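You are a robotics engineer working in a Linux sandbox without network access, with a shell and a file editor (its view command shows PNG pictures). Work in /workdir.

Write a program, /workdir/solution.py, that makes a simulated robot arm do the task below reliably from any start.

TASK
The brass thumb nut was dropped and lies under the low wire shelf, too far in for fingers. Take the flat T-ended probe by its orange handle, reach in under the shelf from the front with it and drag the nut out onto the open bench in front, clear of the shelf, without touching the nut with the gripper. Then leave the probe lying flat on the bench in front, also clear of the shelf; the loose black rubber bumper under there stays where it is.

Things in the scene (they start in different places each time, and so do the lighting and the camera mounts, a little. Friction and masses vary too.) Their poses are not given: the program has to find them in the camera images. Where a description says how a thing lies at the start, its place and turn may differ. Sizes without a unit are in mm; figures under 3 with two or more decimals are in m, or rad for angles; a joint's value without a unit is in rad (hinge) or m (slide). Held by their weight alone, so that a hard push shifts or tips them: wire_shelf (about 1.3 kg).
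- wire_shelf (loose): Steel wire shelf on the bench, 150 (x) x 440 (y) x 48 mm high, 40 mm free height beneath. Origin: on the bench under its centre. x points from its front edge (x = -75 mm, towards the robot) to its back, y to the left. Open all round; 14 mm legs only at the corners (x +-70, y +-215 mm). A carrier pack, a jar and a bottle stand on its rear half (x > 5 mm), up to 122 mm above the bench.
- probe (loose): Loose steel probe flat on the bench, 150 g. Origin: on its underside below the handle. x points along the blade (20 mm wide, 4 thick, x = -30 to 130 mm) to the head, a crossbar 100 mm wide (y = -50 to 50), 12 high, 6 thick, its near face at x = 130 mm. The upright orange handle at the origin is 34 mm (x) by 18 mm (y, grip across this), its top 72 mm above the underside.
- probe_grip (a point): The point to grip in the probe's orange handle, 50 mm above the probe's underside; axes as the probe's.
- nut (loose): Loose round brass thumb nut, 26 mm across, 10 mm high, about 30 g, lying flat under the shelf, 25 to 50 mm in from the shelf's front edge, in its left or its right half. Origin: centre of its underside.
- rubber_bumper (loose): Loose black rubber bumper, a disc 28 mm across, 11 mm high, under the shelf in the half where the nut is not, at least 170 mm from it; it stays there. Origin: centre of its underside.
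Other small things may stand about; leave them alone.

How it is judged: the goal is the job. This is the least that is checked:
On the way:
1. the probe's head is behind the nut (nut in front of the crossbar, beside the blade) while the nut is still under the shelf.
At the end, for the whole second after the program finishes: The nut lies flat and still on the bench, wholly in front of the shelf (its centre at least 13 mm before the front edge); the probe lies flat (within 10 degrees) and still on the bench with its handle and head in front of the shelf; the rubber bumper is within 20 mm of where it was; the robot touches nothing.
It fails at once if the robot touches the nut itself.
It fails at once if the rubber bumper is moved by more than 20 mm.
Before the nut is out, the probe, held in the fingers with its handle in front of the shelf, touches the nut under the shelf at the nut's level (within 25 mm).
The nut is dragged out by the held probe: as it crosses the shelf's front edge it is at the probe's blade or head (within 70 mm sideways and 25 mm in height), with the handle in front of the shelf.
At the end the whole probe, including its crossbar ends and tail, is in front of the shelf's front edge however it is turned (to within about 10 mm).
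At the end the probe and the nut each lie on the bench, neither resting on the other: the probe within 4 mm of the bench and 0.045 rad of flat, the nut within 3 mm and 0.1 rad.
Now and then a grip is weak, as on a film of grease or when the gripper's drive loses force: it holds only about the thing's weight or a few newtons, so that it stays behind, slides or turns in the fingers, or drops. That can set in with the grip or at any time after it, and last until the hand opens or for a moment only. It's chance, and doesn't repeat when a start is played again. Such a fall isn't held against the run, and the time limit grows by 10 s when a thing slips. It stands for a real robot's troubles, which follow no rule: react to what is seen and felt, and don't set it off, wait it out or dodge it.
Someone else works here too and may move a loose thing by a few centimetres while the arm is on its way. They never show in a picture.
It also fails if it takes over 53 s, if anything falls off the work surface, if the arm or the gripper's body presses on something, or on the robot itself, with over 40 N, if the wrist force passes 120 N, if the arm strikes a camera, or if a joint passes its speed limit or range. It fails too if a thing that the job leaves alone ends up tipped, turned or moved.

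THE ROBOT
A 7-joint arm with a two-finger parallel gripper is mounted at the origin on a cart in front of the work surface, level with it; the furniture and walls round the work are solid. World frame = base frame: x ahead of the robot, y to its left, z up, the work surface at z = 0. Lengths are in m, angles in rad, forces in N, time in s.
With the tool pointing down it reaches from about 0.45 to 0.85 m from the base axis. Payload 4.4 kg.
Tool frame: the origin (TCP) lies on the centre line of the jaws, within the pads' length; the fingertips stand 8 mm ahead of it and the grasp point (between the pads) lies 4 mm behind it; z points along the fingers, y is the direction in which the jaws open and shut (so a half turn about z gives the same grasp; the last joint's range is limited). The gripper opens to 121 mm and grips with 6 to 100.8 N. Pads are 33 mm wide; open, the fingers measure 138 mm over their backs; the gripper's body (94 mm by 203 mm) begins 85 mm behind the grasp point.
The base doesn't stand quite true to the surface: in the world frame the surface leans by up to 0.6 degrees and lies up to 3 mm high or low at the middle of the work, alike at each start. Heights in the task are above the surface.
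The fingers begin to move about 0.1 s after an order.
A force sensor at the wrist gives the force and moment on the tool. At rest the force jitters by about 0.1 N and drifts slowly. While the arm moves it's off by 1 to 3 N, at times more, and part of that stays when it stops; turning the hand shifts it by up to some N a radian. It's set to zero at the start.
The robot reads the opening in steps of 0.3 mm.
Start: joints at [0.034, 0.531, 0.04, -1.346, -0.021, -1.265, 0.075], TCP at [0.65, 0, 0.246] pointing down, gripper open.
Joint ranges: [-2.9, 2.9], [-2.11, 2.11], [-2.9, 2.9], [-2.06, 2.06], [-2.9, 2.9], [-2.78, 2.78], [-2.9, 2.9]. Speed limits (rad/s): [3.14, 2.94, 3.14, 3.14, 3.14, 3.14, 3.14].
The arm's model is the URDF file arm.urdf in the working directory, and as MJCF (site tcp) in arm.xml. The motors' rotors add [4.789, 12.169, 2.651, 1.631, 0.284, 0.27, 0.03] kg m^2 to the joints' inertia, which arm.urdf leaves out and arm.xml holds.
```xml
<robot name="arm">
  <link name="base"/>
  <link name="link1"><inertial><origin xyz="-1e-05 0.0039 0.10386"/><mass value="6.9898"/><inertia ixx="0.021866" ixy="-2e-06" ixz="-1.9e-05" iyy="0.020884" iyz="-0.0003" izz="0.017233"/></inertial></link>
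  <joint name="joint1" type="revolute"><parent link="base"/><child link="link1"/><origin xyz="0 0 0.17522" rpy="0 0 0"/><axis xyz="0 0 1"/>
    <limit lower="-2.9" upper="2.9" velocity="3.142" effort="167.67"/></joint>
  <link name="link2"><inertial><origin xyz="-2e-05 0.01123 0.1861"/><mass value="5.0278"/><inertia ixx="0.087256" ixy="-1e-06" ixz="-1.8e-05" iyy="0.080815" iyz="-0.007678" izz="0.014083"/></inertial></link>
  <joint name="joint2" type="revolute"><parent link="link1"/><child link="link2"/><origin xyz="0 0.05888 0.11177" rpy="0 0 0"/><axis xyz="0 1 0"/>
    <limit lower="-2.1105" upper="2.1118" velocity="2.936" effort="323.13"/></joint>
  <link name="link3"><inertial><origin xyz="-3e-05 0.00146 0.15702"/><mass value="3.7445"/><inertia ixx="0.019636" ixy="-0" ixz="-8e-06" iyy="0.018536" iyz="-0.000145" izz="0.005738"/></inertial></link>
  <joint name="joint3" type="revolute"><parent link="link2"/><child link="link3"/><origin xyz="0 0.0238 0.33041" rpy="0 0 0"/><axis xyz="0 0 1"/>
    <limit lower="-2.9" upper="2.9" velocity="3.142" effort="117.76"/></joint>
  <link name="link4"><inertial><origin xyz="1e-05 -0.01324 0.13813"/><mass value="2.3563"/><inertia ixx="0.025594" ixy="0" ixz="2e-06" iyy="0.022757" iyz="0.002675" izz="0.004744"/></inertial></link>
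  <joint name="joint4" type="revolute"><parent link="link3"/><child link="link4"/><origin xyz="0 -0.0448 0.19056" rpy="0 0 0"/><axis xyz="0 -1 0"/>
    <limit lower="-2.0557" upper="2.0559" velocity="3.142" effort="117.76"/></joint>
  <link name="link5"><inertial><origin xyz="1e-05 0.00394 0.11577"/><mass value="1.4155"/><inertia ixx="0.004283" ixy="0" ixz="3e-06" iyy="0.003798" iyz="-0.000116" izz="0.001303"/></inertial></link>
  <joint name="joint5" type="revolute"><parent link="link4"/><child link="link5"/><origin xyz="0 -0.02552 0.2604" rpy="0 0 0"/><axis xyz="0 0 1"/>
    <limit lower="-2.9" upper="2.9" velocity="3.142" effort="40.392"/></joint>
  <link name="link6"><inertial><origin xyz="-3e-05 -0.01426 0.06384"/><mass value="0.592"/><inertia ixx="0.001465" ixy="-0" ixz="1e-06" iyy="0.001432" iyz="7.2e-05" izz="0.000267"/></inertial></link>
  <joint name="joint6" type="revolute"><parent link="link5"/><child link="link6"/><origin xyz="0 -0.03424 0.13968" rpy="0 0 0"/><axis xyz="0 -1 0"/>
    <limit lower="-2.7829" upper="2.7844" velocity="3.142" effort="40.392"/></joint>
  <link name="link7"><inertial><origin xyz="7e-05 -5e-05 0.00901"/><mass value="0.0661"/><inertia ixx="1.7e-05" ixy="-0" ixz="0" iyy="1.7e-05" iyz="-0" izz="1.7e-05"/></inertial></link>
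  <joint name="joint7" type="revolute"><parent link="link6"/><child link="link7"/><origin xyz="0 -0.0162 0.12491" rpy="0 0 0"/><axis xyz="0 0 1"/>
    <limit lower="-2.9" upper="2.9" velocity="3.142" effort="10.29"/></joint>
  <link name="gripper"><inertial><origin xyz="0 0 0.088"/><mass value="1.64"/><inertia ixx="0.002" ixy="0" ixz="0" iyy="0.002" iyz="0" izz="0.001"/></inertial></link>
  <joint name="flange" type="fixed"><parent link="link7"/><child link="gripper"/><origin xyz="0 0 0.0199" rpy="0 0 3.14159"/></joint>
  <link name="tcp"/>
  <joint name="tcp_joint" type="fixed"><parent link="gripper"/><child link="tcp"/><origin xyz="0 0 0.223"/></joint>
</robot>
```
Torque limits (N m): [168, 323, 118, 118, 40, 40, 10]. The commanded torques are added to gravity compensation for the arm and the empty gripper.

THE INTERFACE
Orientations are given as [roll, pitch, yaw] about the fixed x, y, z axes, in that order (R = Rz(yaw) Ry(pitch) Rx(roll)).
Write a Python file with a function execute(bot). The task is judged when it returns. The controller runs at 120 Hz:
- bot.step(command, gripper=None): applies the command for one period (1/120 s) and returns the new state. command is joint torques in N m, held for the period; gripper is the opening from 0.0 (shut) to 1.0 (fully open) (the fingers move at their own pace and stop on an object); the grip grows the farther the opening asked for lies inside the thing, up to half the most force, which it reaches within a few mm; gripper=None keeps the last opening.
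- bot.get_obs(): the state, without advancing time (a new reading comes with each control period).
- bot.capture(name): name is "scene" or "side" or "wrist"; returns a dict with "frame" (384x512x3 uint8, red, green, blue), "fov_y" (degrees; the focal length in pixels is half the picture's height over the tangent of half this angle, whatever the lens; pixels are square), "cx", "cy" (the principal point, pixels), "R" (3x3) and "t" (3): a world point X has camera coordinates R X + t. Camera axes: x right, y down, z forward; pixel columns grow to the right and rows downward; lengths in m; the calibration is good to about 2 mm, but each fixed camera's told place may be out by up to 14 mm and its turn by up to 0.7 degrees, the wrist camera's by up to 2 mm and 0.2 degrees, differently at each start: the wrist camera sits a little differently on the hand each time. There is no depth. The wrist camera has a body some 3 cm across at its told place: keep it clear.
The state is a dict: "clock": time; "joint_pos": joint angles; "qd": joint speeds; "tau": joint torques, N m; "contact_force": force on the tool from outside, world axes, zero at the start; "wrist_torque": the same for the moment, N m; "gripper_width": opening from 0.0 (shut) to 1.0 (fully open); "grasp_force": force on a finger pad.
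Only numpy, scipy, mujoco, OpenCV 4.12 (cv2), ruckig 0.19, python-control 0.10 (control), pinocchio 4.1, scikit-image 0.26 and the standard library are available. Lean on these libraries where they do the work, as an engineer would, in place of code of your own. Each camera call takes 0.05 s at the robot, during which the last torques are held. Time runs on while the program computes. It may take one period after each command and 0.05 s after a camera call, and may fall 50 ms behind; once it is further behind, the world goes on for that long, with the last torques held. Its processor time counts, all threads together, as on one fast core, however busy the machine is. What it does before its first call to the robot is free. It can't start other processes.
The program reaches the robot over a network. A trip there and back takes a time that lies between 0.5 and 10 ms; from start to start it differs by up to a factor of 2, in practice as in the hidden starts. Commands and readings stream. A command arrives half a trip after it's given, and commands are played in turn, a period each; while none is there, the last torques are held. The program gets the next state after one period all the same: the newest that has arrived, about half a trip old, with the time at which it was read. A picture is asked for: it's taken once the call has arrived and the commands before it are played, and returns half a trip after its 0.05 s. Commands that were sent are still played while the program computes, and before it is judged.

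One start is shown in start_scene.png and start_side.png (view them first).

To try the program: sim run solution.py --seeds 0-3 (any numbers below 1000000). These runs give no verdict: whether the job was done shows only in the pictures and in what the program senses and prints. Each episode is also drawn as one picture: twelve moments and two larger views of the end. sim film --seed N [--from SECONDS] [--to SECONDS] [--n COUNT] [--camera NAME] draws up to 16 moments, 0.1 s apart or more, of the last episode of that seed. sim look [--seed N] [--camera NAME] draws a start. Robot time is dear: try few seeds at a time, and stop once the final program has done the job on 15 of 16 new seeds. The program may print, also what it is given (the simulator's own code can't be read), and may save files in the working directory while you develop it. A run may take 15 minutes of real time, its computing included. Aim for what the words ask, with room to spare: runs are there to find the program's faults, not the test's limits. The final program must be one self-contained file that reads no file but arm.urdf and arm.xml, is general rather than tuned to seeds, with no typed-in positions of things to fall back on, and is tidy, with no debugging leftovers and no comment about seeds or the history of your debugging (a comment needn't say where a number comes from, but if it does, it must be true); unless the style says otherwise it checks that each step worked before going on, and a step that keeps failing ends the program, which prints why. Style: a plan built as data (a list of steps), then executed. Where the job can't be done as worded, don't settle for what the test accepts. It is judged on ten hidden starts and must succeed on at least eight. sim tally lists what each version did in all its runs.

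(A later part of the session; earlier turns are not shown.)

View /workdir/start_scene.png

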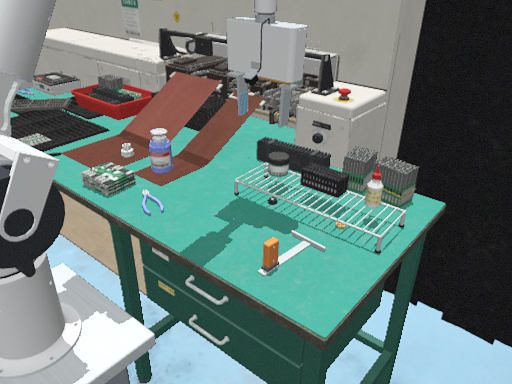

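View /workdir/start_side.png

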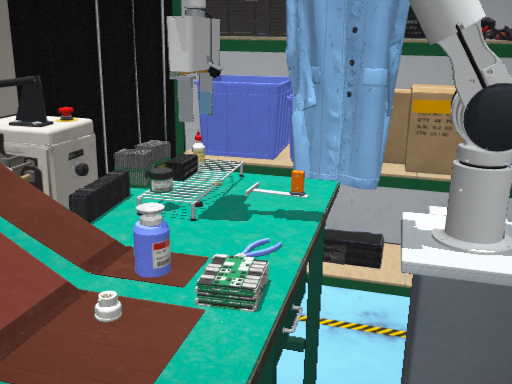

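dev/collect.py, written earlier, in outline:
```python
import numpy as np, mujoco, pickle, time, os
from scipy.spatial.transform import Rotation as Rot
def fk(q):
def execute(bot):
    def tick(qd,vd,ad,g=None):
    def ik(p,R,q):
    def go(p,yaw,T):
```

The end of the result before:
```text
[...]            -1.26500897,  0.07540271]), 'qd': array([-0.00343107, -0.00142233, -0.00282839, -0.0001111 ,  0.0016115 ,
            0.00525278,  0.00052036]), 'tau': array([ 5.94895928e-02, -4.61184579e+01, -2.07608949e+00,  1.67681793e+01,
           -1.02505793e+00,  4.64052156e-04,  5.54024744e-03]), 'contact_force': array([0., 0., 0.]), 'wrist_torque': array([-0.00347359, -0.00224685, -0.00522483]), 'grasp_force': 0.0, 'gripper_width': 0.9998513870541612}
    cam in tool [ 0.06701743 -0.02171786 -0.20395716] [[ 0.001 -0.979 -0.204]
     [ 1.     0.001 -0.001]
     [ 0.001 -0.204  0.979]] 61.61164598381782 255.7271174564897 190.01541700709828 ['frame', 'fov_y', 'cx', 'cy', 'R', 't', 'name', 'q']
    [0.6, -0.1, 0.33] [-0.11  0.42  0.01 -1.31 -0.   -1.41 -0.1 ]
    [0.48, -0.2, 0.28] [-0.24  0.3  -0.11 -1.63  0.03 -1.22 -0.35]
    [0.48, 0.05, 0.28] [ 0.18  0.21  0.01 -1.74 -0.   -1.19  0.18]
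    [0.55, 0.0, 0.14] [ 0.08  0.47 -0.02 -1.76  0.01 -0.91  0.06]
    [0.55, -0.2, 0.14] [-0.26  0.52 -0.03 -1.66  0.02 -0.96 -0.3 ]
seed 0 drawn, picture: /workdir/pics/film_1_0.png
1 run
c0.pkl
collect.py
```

```bash
cd /workdir && cat > dev/v.py <<'E'
import pickle,cv2,numpy as np
caps,log=pickle.load(open('dev/c0.pkl','rb'))
im=[cv2.resize(c['frame'][...,::-1],None,fx=1.5,fy=1.5,interpolation=cv2.INTER_CUBIC) for c in caps[2:8]]
cv2.imwrite('/tmp/a.png',np.vstack([np.hstack(im[:2]),np.hstack(im[2:4]),np.hstack(im[4:])]))
for c in caps: print(c['name'],c['fov_y'],c['cx'],c['cy'],-c['R'].T@c['t'])
import matplotlib; matplotlib.use('Agg'); import matplotlib.pyplot as P
f,a=P.subplots(3,figsize=(14,12)); t=log[:,0]
a[0].plot(t,log[:,1:8]-log[:,15:22]); a[0].legend(range(7)); a[1].plot(t,log[:,29:36]); a[2].plot(t,log[:,36:39]); P.savefig('/tmp/b.png')
E
python dev/v.py
```

View /tmp/a.png

View /tmp/b.png

```text
scene 47.839389475124506 250.70650922679545 192.87899636956962 [-0.16293334 -0.68436361  0.60019711]
side 40.142782085067964 245.28386065452963 187.64804911485805 [0.1867512  1.19184774 0.42135167]
wrist 61.61164598381782 255.7271174564897 190.01541700709828 [0.71693847 0.02179344 0.44964618]
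wrist 61.61164598381782 255.7271174564897 190.01541700709828 [ 0.66721417 -0.07822754  0.53395488]
wrist 61.61164598381782 255.7271174564897 190.01541700709828 [ 0.54715778 -0.17824057  0.48385384]
wrist 61.61164598381782 255.7271174564897 190.01541700709828 [0.5473587  0.07154478 0.48388177]
wrist 61.61164598381782 255.7271174564897 190.01541700709828 [0.6172594  0.02168458 0.34375178]
wrist 61.61164598381782 255.7271174564897 190.01541700709828 [ 0.61720322 -0.17822392  0.34381396]
scene 47.839389475124506 250.70650922679545 192.87899636956962 [-0.16293334 -0.68436361  0.60019711]
```

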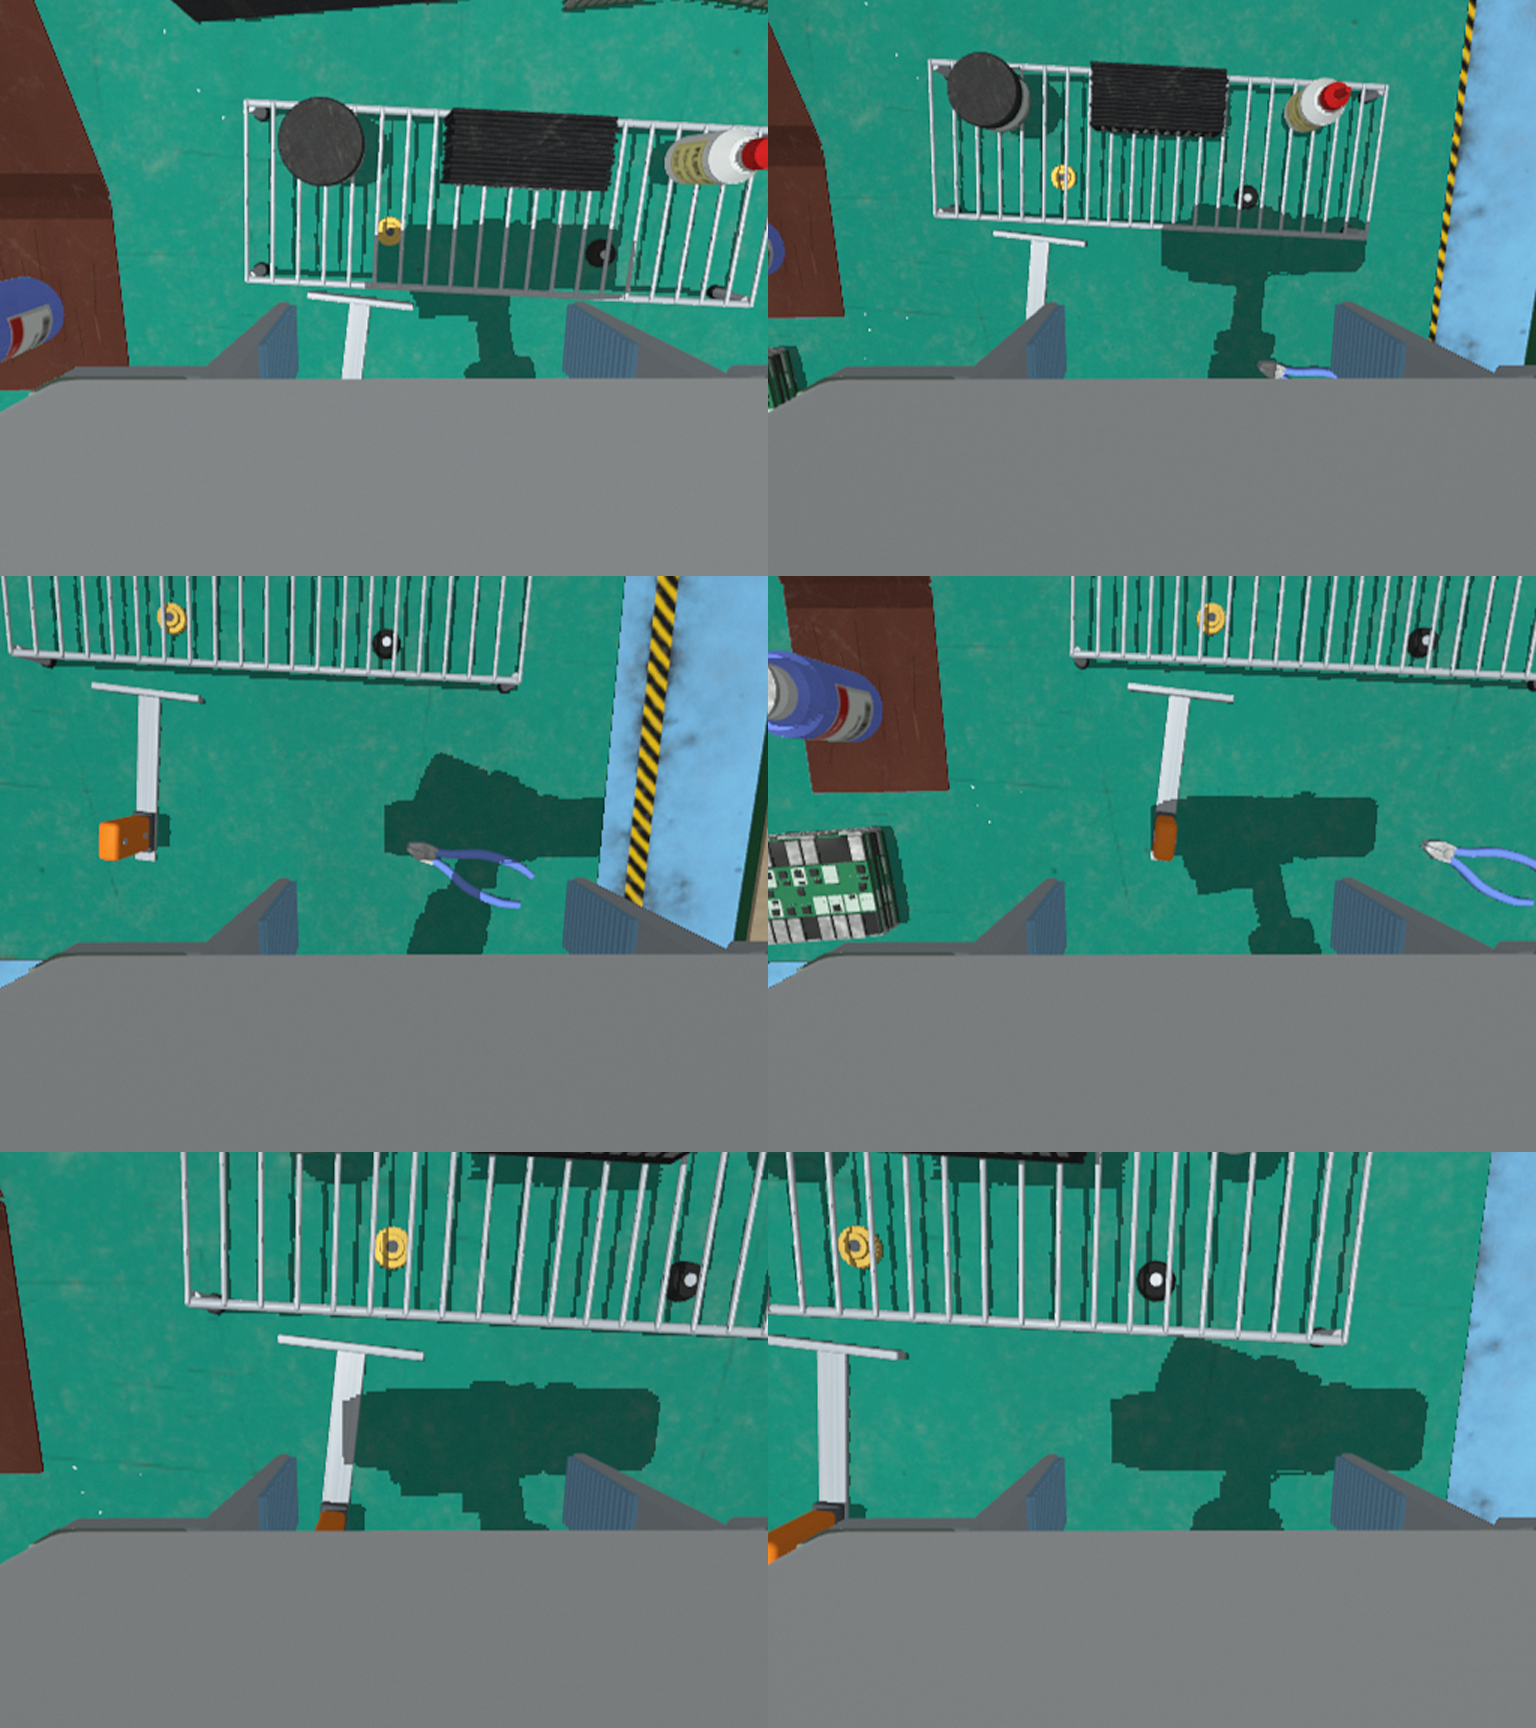

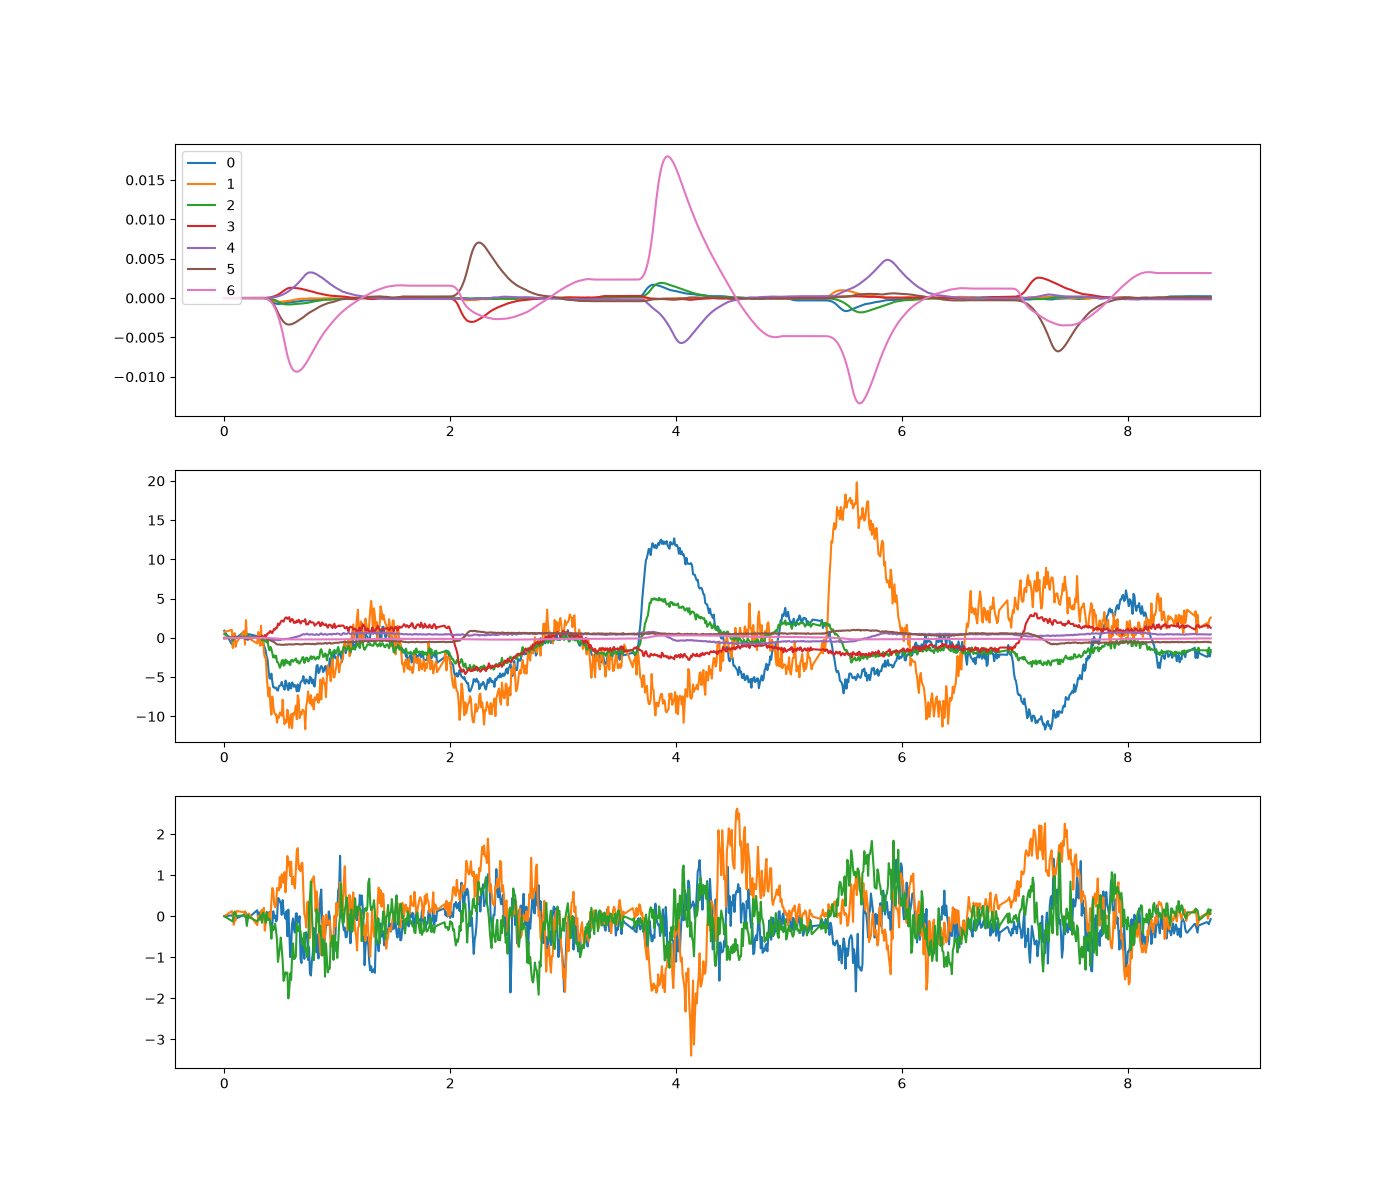

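```bash
cd /workdir && rm -f pics/look*; for s in $(seq 0 29); do sim look --seed $s; done >/tmp/l.txt
cat > dev/top.py <<'E'
import pickle,cv2,numpy as np
caps,log=pickle.load(open('dev/c0.pkl','rb'))
c=caps[0]; f=192/np.tan(np.radians(c['fov_y']/2)); K=np.array([[f,0,c['cx']],[0,f,c['cy']],[0,0,1]])
H=K@np.c_[c['R'][:,:2],c['t']]; s=.002
A=np.array([[0,-s,.9],[-s,0,.3],[0,0,1]])
ref=cv2.cvtColor(c['frame'],cv2.COLOR_RGB2GRAY); S=cv2.SIFT_create(); k0,d0=S.detectAndCompute(ref,None)
out=[]
for i,l in enumerate(open('/tmp/l.txt')):
    im=cv2.imread(l.split()[1]); k,d=S.detectAndCompute(cv2.cvtColor(im,cv2.COLOR_BGR2GRAY),None)
    mm=[a for a,b in cv2.BFMatcher().knnMatch(d0,d,2) if a.distance<.7*b.distance]
    G,_=cv2.estimateAffinePartial2D(np.float32([k0[a.queryIdx].pt for a in mm]),np.float32([k[a.trainIdx].pt for a in mm]))
    t=cv2.warpPerspective(im,np.vstack([G,[0,0,1]])@H@A,(400,280),flags=cv2.WARP_INVERSE_MAP|cv2.INTER_CUBIC)
    for x in (.4,.5,.6,.7): cv2.line(t,(0,int((.9-x)/s)),(12,int((.9-x)/s)),(0,255,255))
    cv2.putText(t,str(i),(10,20),0,.7,(0,255,255),2); out.append(t)
cv2.imwrite('/tmp/a.png',np.vstack([np.hstack(out[i:i+5]) for i in range(0,30,5)]))
import sys; sys.path.insert(0,'dev'); from collect import *
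from scipy.signal import savgol_filter as sg
q=log[:,15:22]; v=log[:,22:29]; T=log[:,29:36]; a=log[:,39:46]
r=[]
for i in range(len(q)):
    d.qpos[:]=q[i]; d.qvel[:]=v[i]; d.qacc[:]=a[i]; mujoco.mj_kinematics(m,d); mujoco.mj_comPos(m,d); mujoco.mj_comVel(m,d); t=np.zeros(7); mujoco.mj_rne(m,d,1,t); r.append(T[i]-t-m.dof_armature*a[i])
r=np.array(r)
for j in range(7):
    k=abs(v[:,j])>.025; print(j,k.sum(),np.linalg.lstsq(np.c_[np.sign(v[k,j]),v[k,j],np.ones(k.sum())],r[k,j],rcond=None)[0].round(2))
q0=q[0]; R0=np.diag([1,-1,-1.])
for x in (.38,.40,.42,.44,.46,.5):
  for pit in (-.2,0,.2):
    qq=q0.copy(); R=Rot.from_euler('y',pit).as_matrix()@R0
    for i in range(200):
        pp,RR,J=fk(qq); e=np.r_[np.array([x,0,.047])-pp,Rot.from_matrix(R@RR.T).as_rotvec()]; qq+=.3*np.linalg.pinv(J)@e
    print(x,pit,qq.round(2))
E
python dev/top.py
```

View /tmp/a.png

```text
0 636 [2.94 0.9  0.2 ]
1 593 [ 3.85 -0.5   0.1 ]
2 391 [1.91 0.39 0.03]
3 505 [ 1.59  0.5  -0.03]
4 238 [ 0.47  0.07 -0.01]
5 514 [0.57 0.28 0.  ]
6 616 [0.15 0.19 0.  ]
0.38 -0.2 [ 0.21  0.34 -0.1  -2.44  0.07 -0.17  0.05]
0.38 0 [ 0.16  0.4  -0.07 -2.26  0.06 -0.48  0.04]
0.38 0.2 [ 0.12  0.49 -0.04 -2.09  0.05 -0.76  0.04]
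0.4 -0.2 [ 0.2   0.36 -0.1  -2.39  0.07 -0.19  0.04]
0.4 0 [ 0.15  0.42 -0.07 -2.22  0.06 -0.51  0.04]
0.4 0.2 [ 0.11  0.51 -0.04 -2.05  0.05 -0.78  0.04]
0.42 -0.2 [ 0.18  0.38 -0.09 -2.35  0.06 -0.22  0.04]
0.42 0 [ 0.14  0.44 -0.06 -2.17  0.05 -0.53  0.04]
0.42 0.2 [ 0.1   0.54 -0.03 -2.    0.04 -0.81  0.04]
0.44 -0.2 [ 0.17  0.4  -0.09 -2.3   0.06 -0.24  0.04]
0.44 0 [ 0.13  0.47 -0.06 -2.12  0.05 -0.56  0.04]
0.44 0.2 [ 0.09  0.56 -0.02 -1.94  0.03 -0.84  0.04]
0.46 -0.2 [ 0.16  0.42 -0.08 -2.25  0.06 -0.27  0.04]
0.46 0 [ 0.12  0.49 -0.05 -2.07  0.04 -0.58  0.04]
0.46 0.2 [ 0.08  0.58 -0.02 -1.89  0.03 -0.87  0.05]
0.5 -0.2 [ 0.14  0.47 -0.07 -2.16  0.05 -0.32  0.04]
0.5 0 [ 0.1   0.53 -0.04 -1.97  0.03 -0.64  0.05]
0.5 0.2 [ 0.07  0.63 -0.   -1.79  0.02 -0.92  0.05]
```

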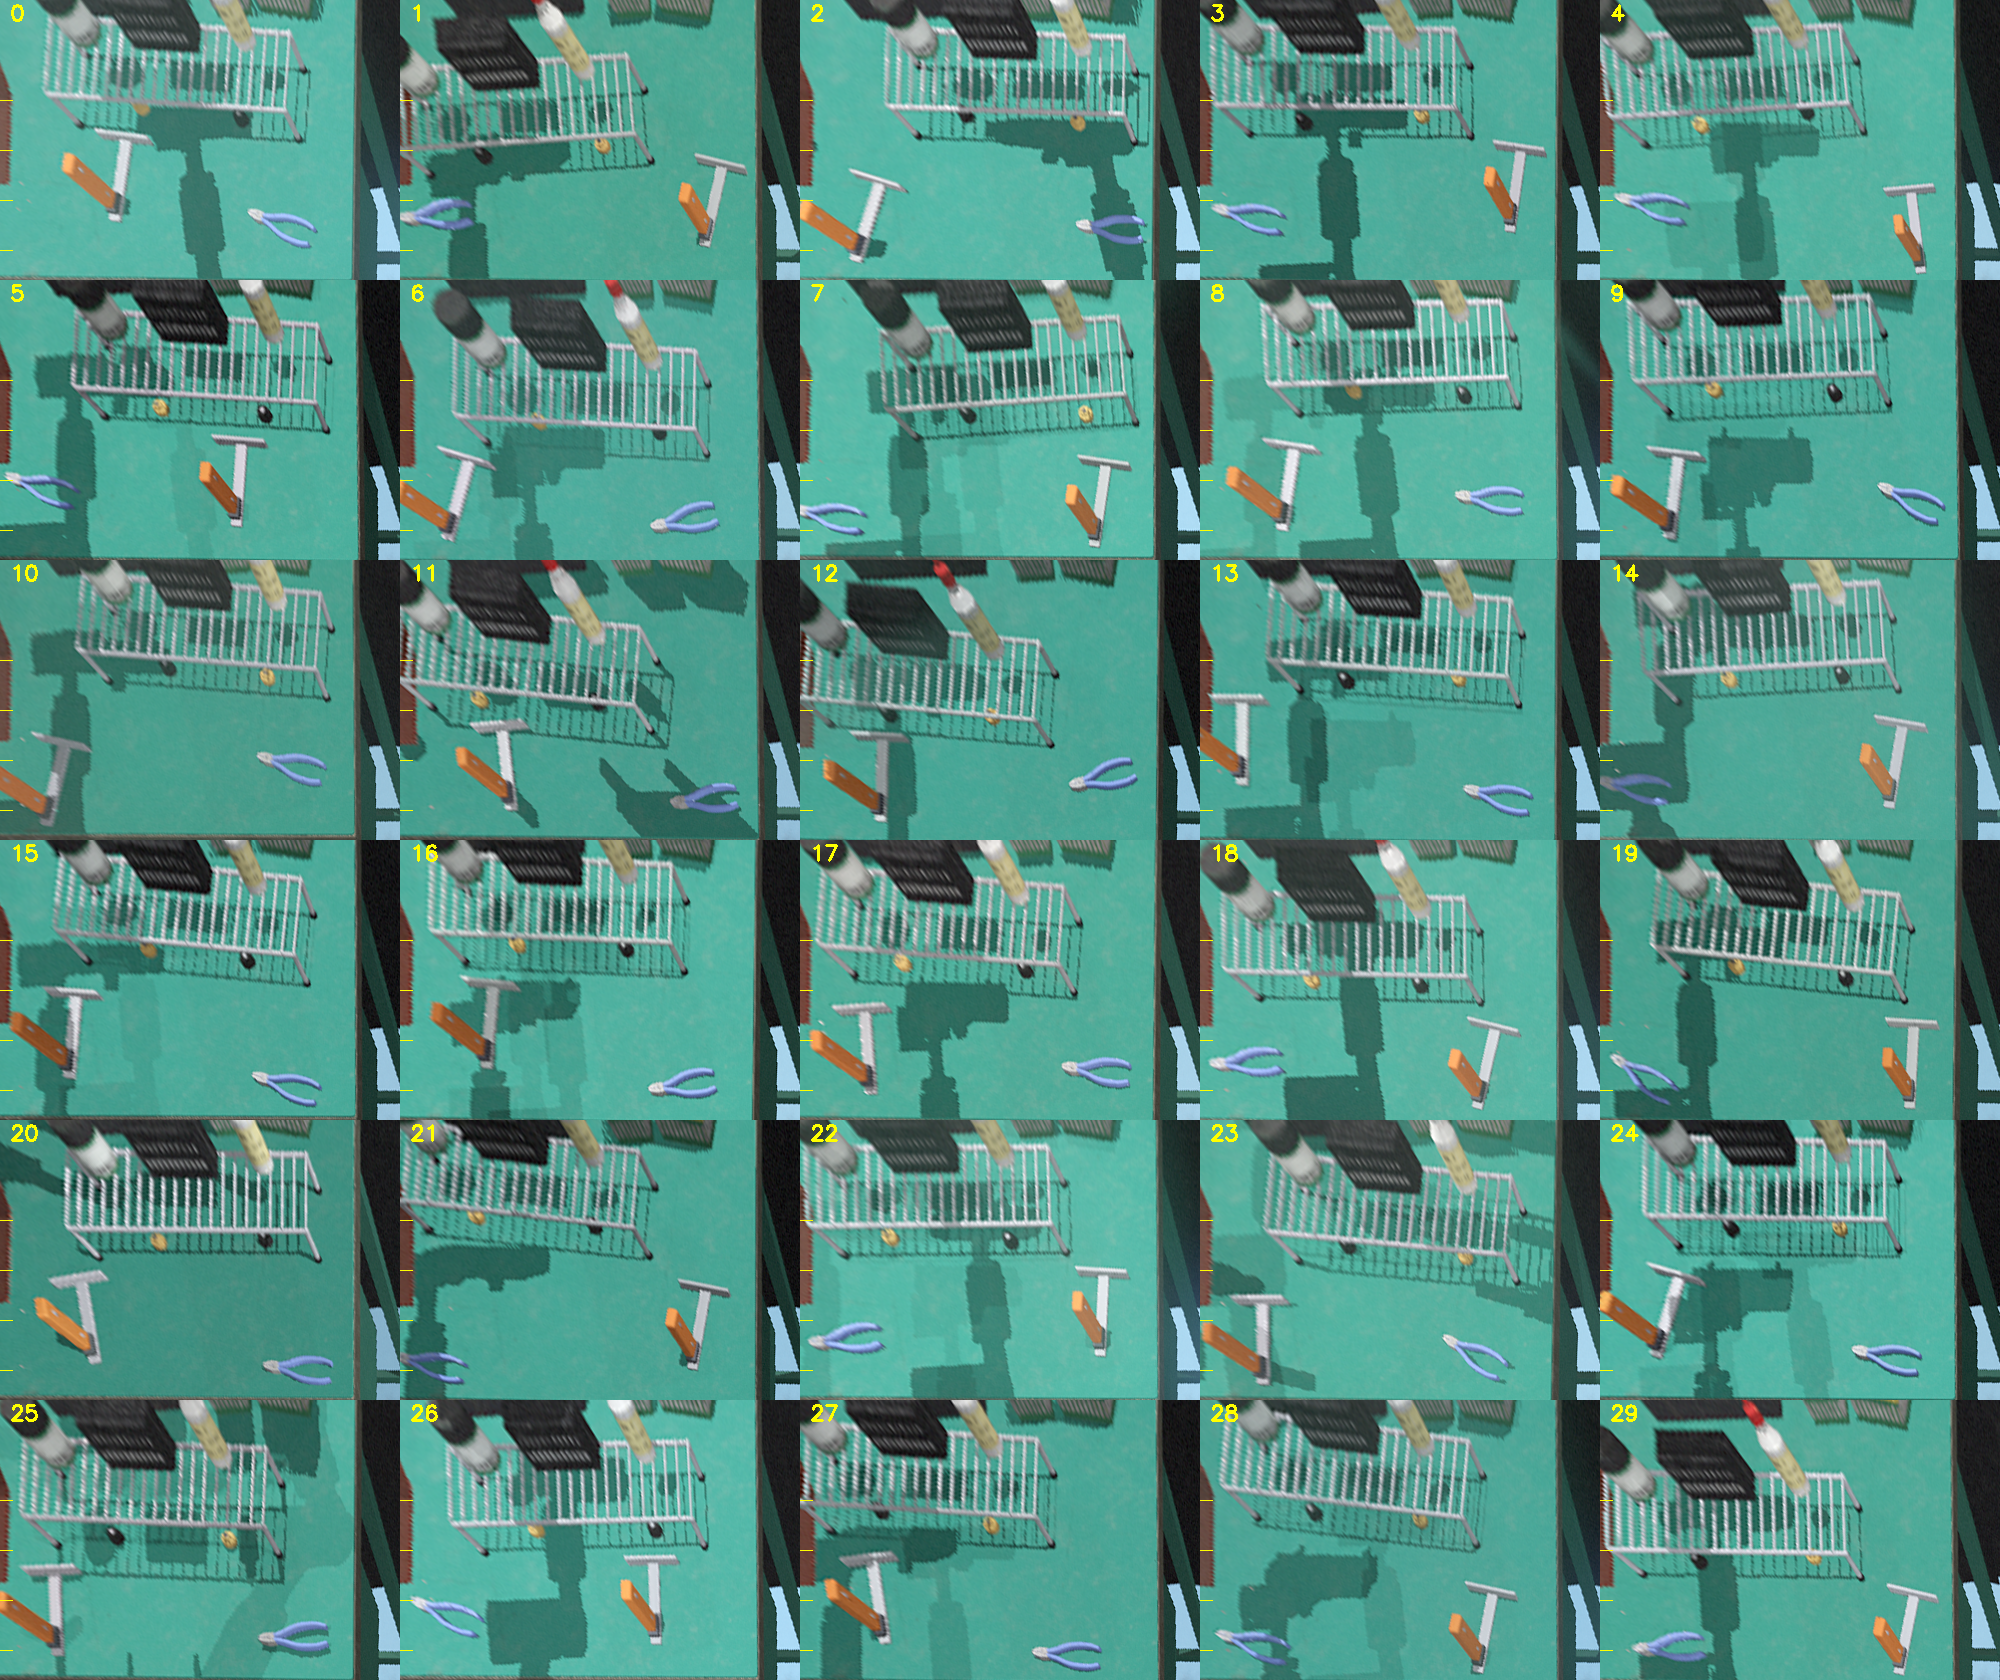

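```bash
cd /workdir && cat > dev/geo.py <<'E'
import pickle,cv2,numpy as np
caps,log=pickle.load(open('dev/c0.pkl','rb'))
def rect(c,z,x1,y1,s,w,h):
    f=192/np.tan(np.radians(c['fov_y']/2)); K=np.array([[f,0,c['cx']],[0,f,c['cy']],[0,0,1]])
    H=K@np.c_[c['R'][:,:2],c['t']+z*c['R'][:,2]]
    return cv2.warpPerspective(c['frame'][...,::-1].copy(),H@np.array([[0,-s,x1],[-s,0,y1],[0,0,1]]),(w,h),flags=cv2.WARP_INVERSE_MAP|cv2.INTER_CUBIC)
a=rect(caps[3],.046,.82,.17,.0004,1300,500)
b=cv2.addWeighted(rect(caps[6],.046,.82,.17,.0004,1300,500),.5,rect(caps[7],.046,.82,.17,.0004,1300,500),.5,0)
c=np.hstack([cv2.resize(caps[4]['frame'][140:205,50:135,::-1],(650,500),interpolation=cv2.INTER_CUBIC),cv2.resize(caps[7]['frame'][30:95,20:105,::-1],(650,500),interpolation=cv2.INTER_CUBIC)])
cv2.imwrite('/tmp/a.png',np.vstack([a,b,c]))
from scipy.signal import find_peaks
for k in (2,3,6,7):
  r=rect(caps[k],.046,.82,.17,.0004,1300,500).astype(float)
  g=r[...,2]/(r[...,1]+1); p=find_peaks(cv2.GaussianBlur(g[345:350].mean(0)[None],(0,0),3)[0],height=.6,distance=20)[0]; print(k,(p*.4).round(1))
E
python dev/geo.py
```

View /tmp/a.png

```text
2 [ 32.8  54.4  76.4  98.  119.6 147.6 158.8 184.8 206.4 228.  249.6 271.6
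 293.2 314.8 336.4 358.  379.6 401.6 423.2 444.4 465.6]
3 [ 32.4  54.4  76.4  98.  119.2 141.2 156.4 167.2 184.4 206.4 228.  249.6
 271.2 293.2 314.8 336.4 358.  379.6 401.6 423.2 444.8 466.4]
6 [ 33.2  55.2  76.8  98.4 120.  141.6 163.2 185.2 206.8 228.4 250.  271.6
 293.2 314.8 336.4 358. ]
7 [141.6 163.6 185.2 207.2 228.8 250.4 272.4 294.  315.6 337.2 358.8 380.8
 402.4 424.  445.6 467.2]
```

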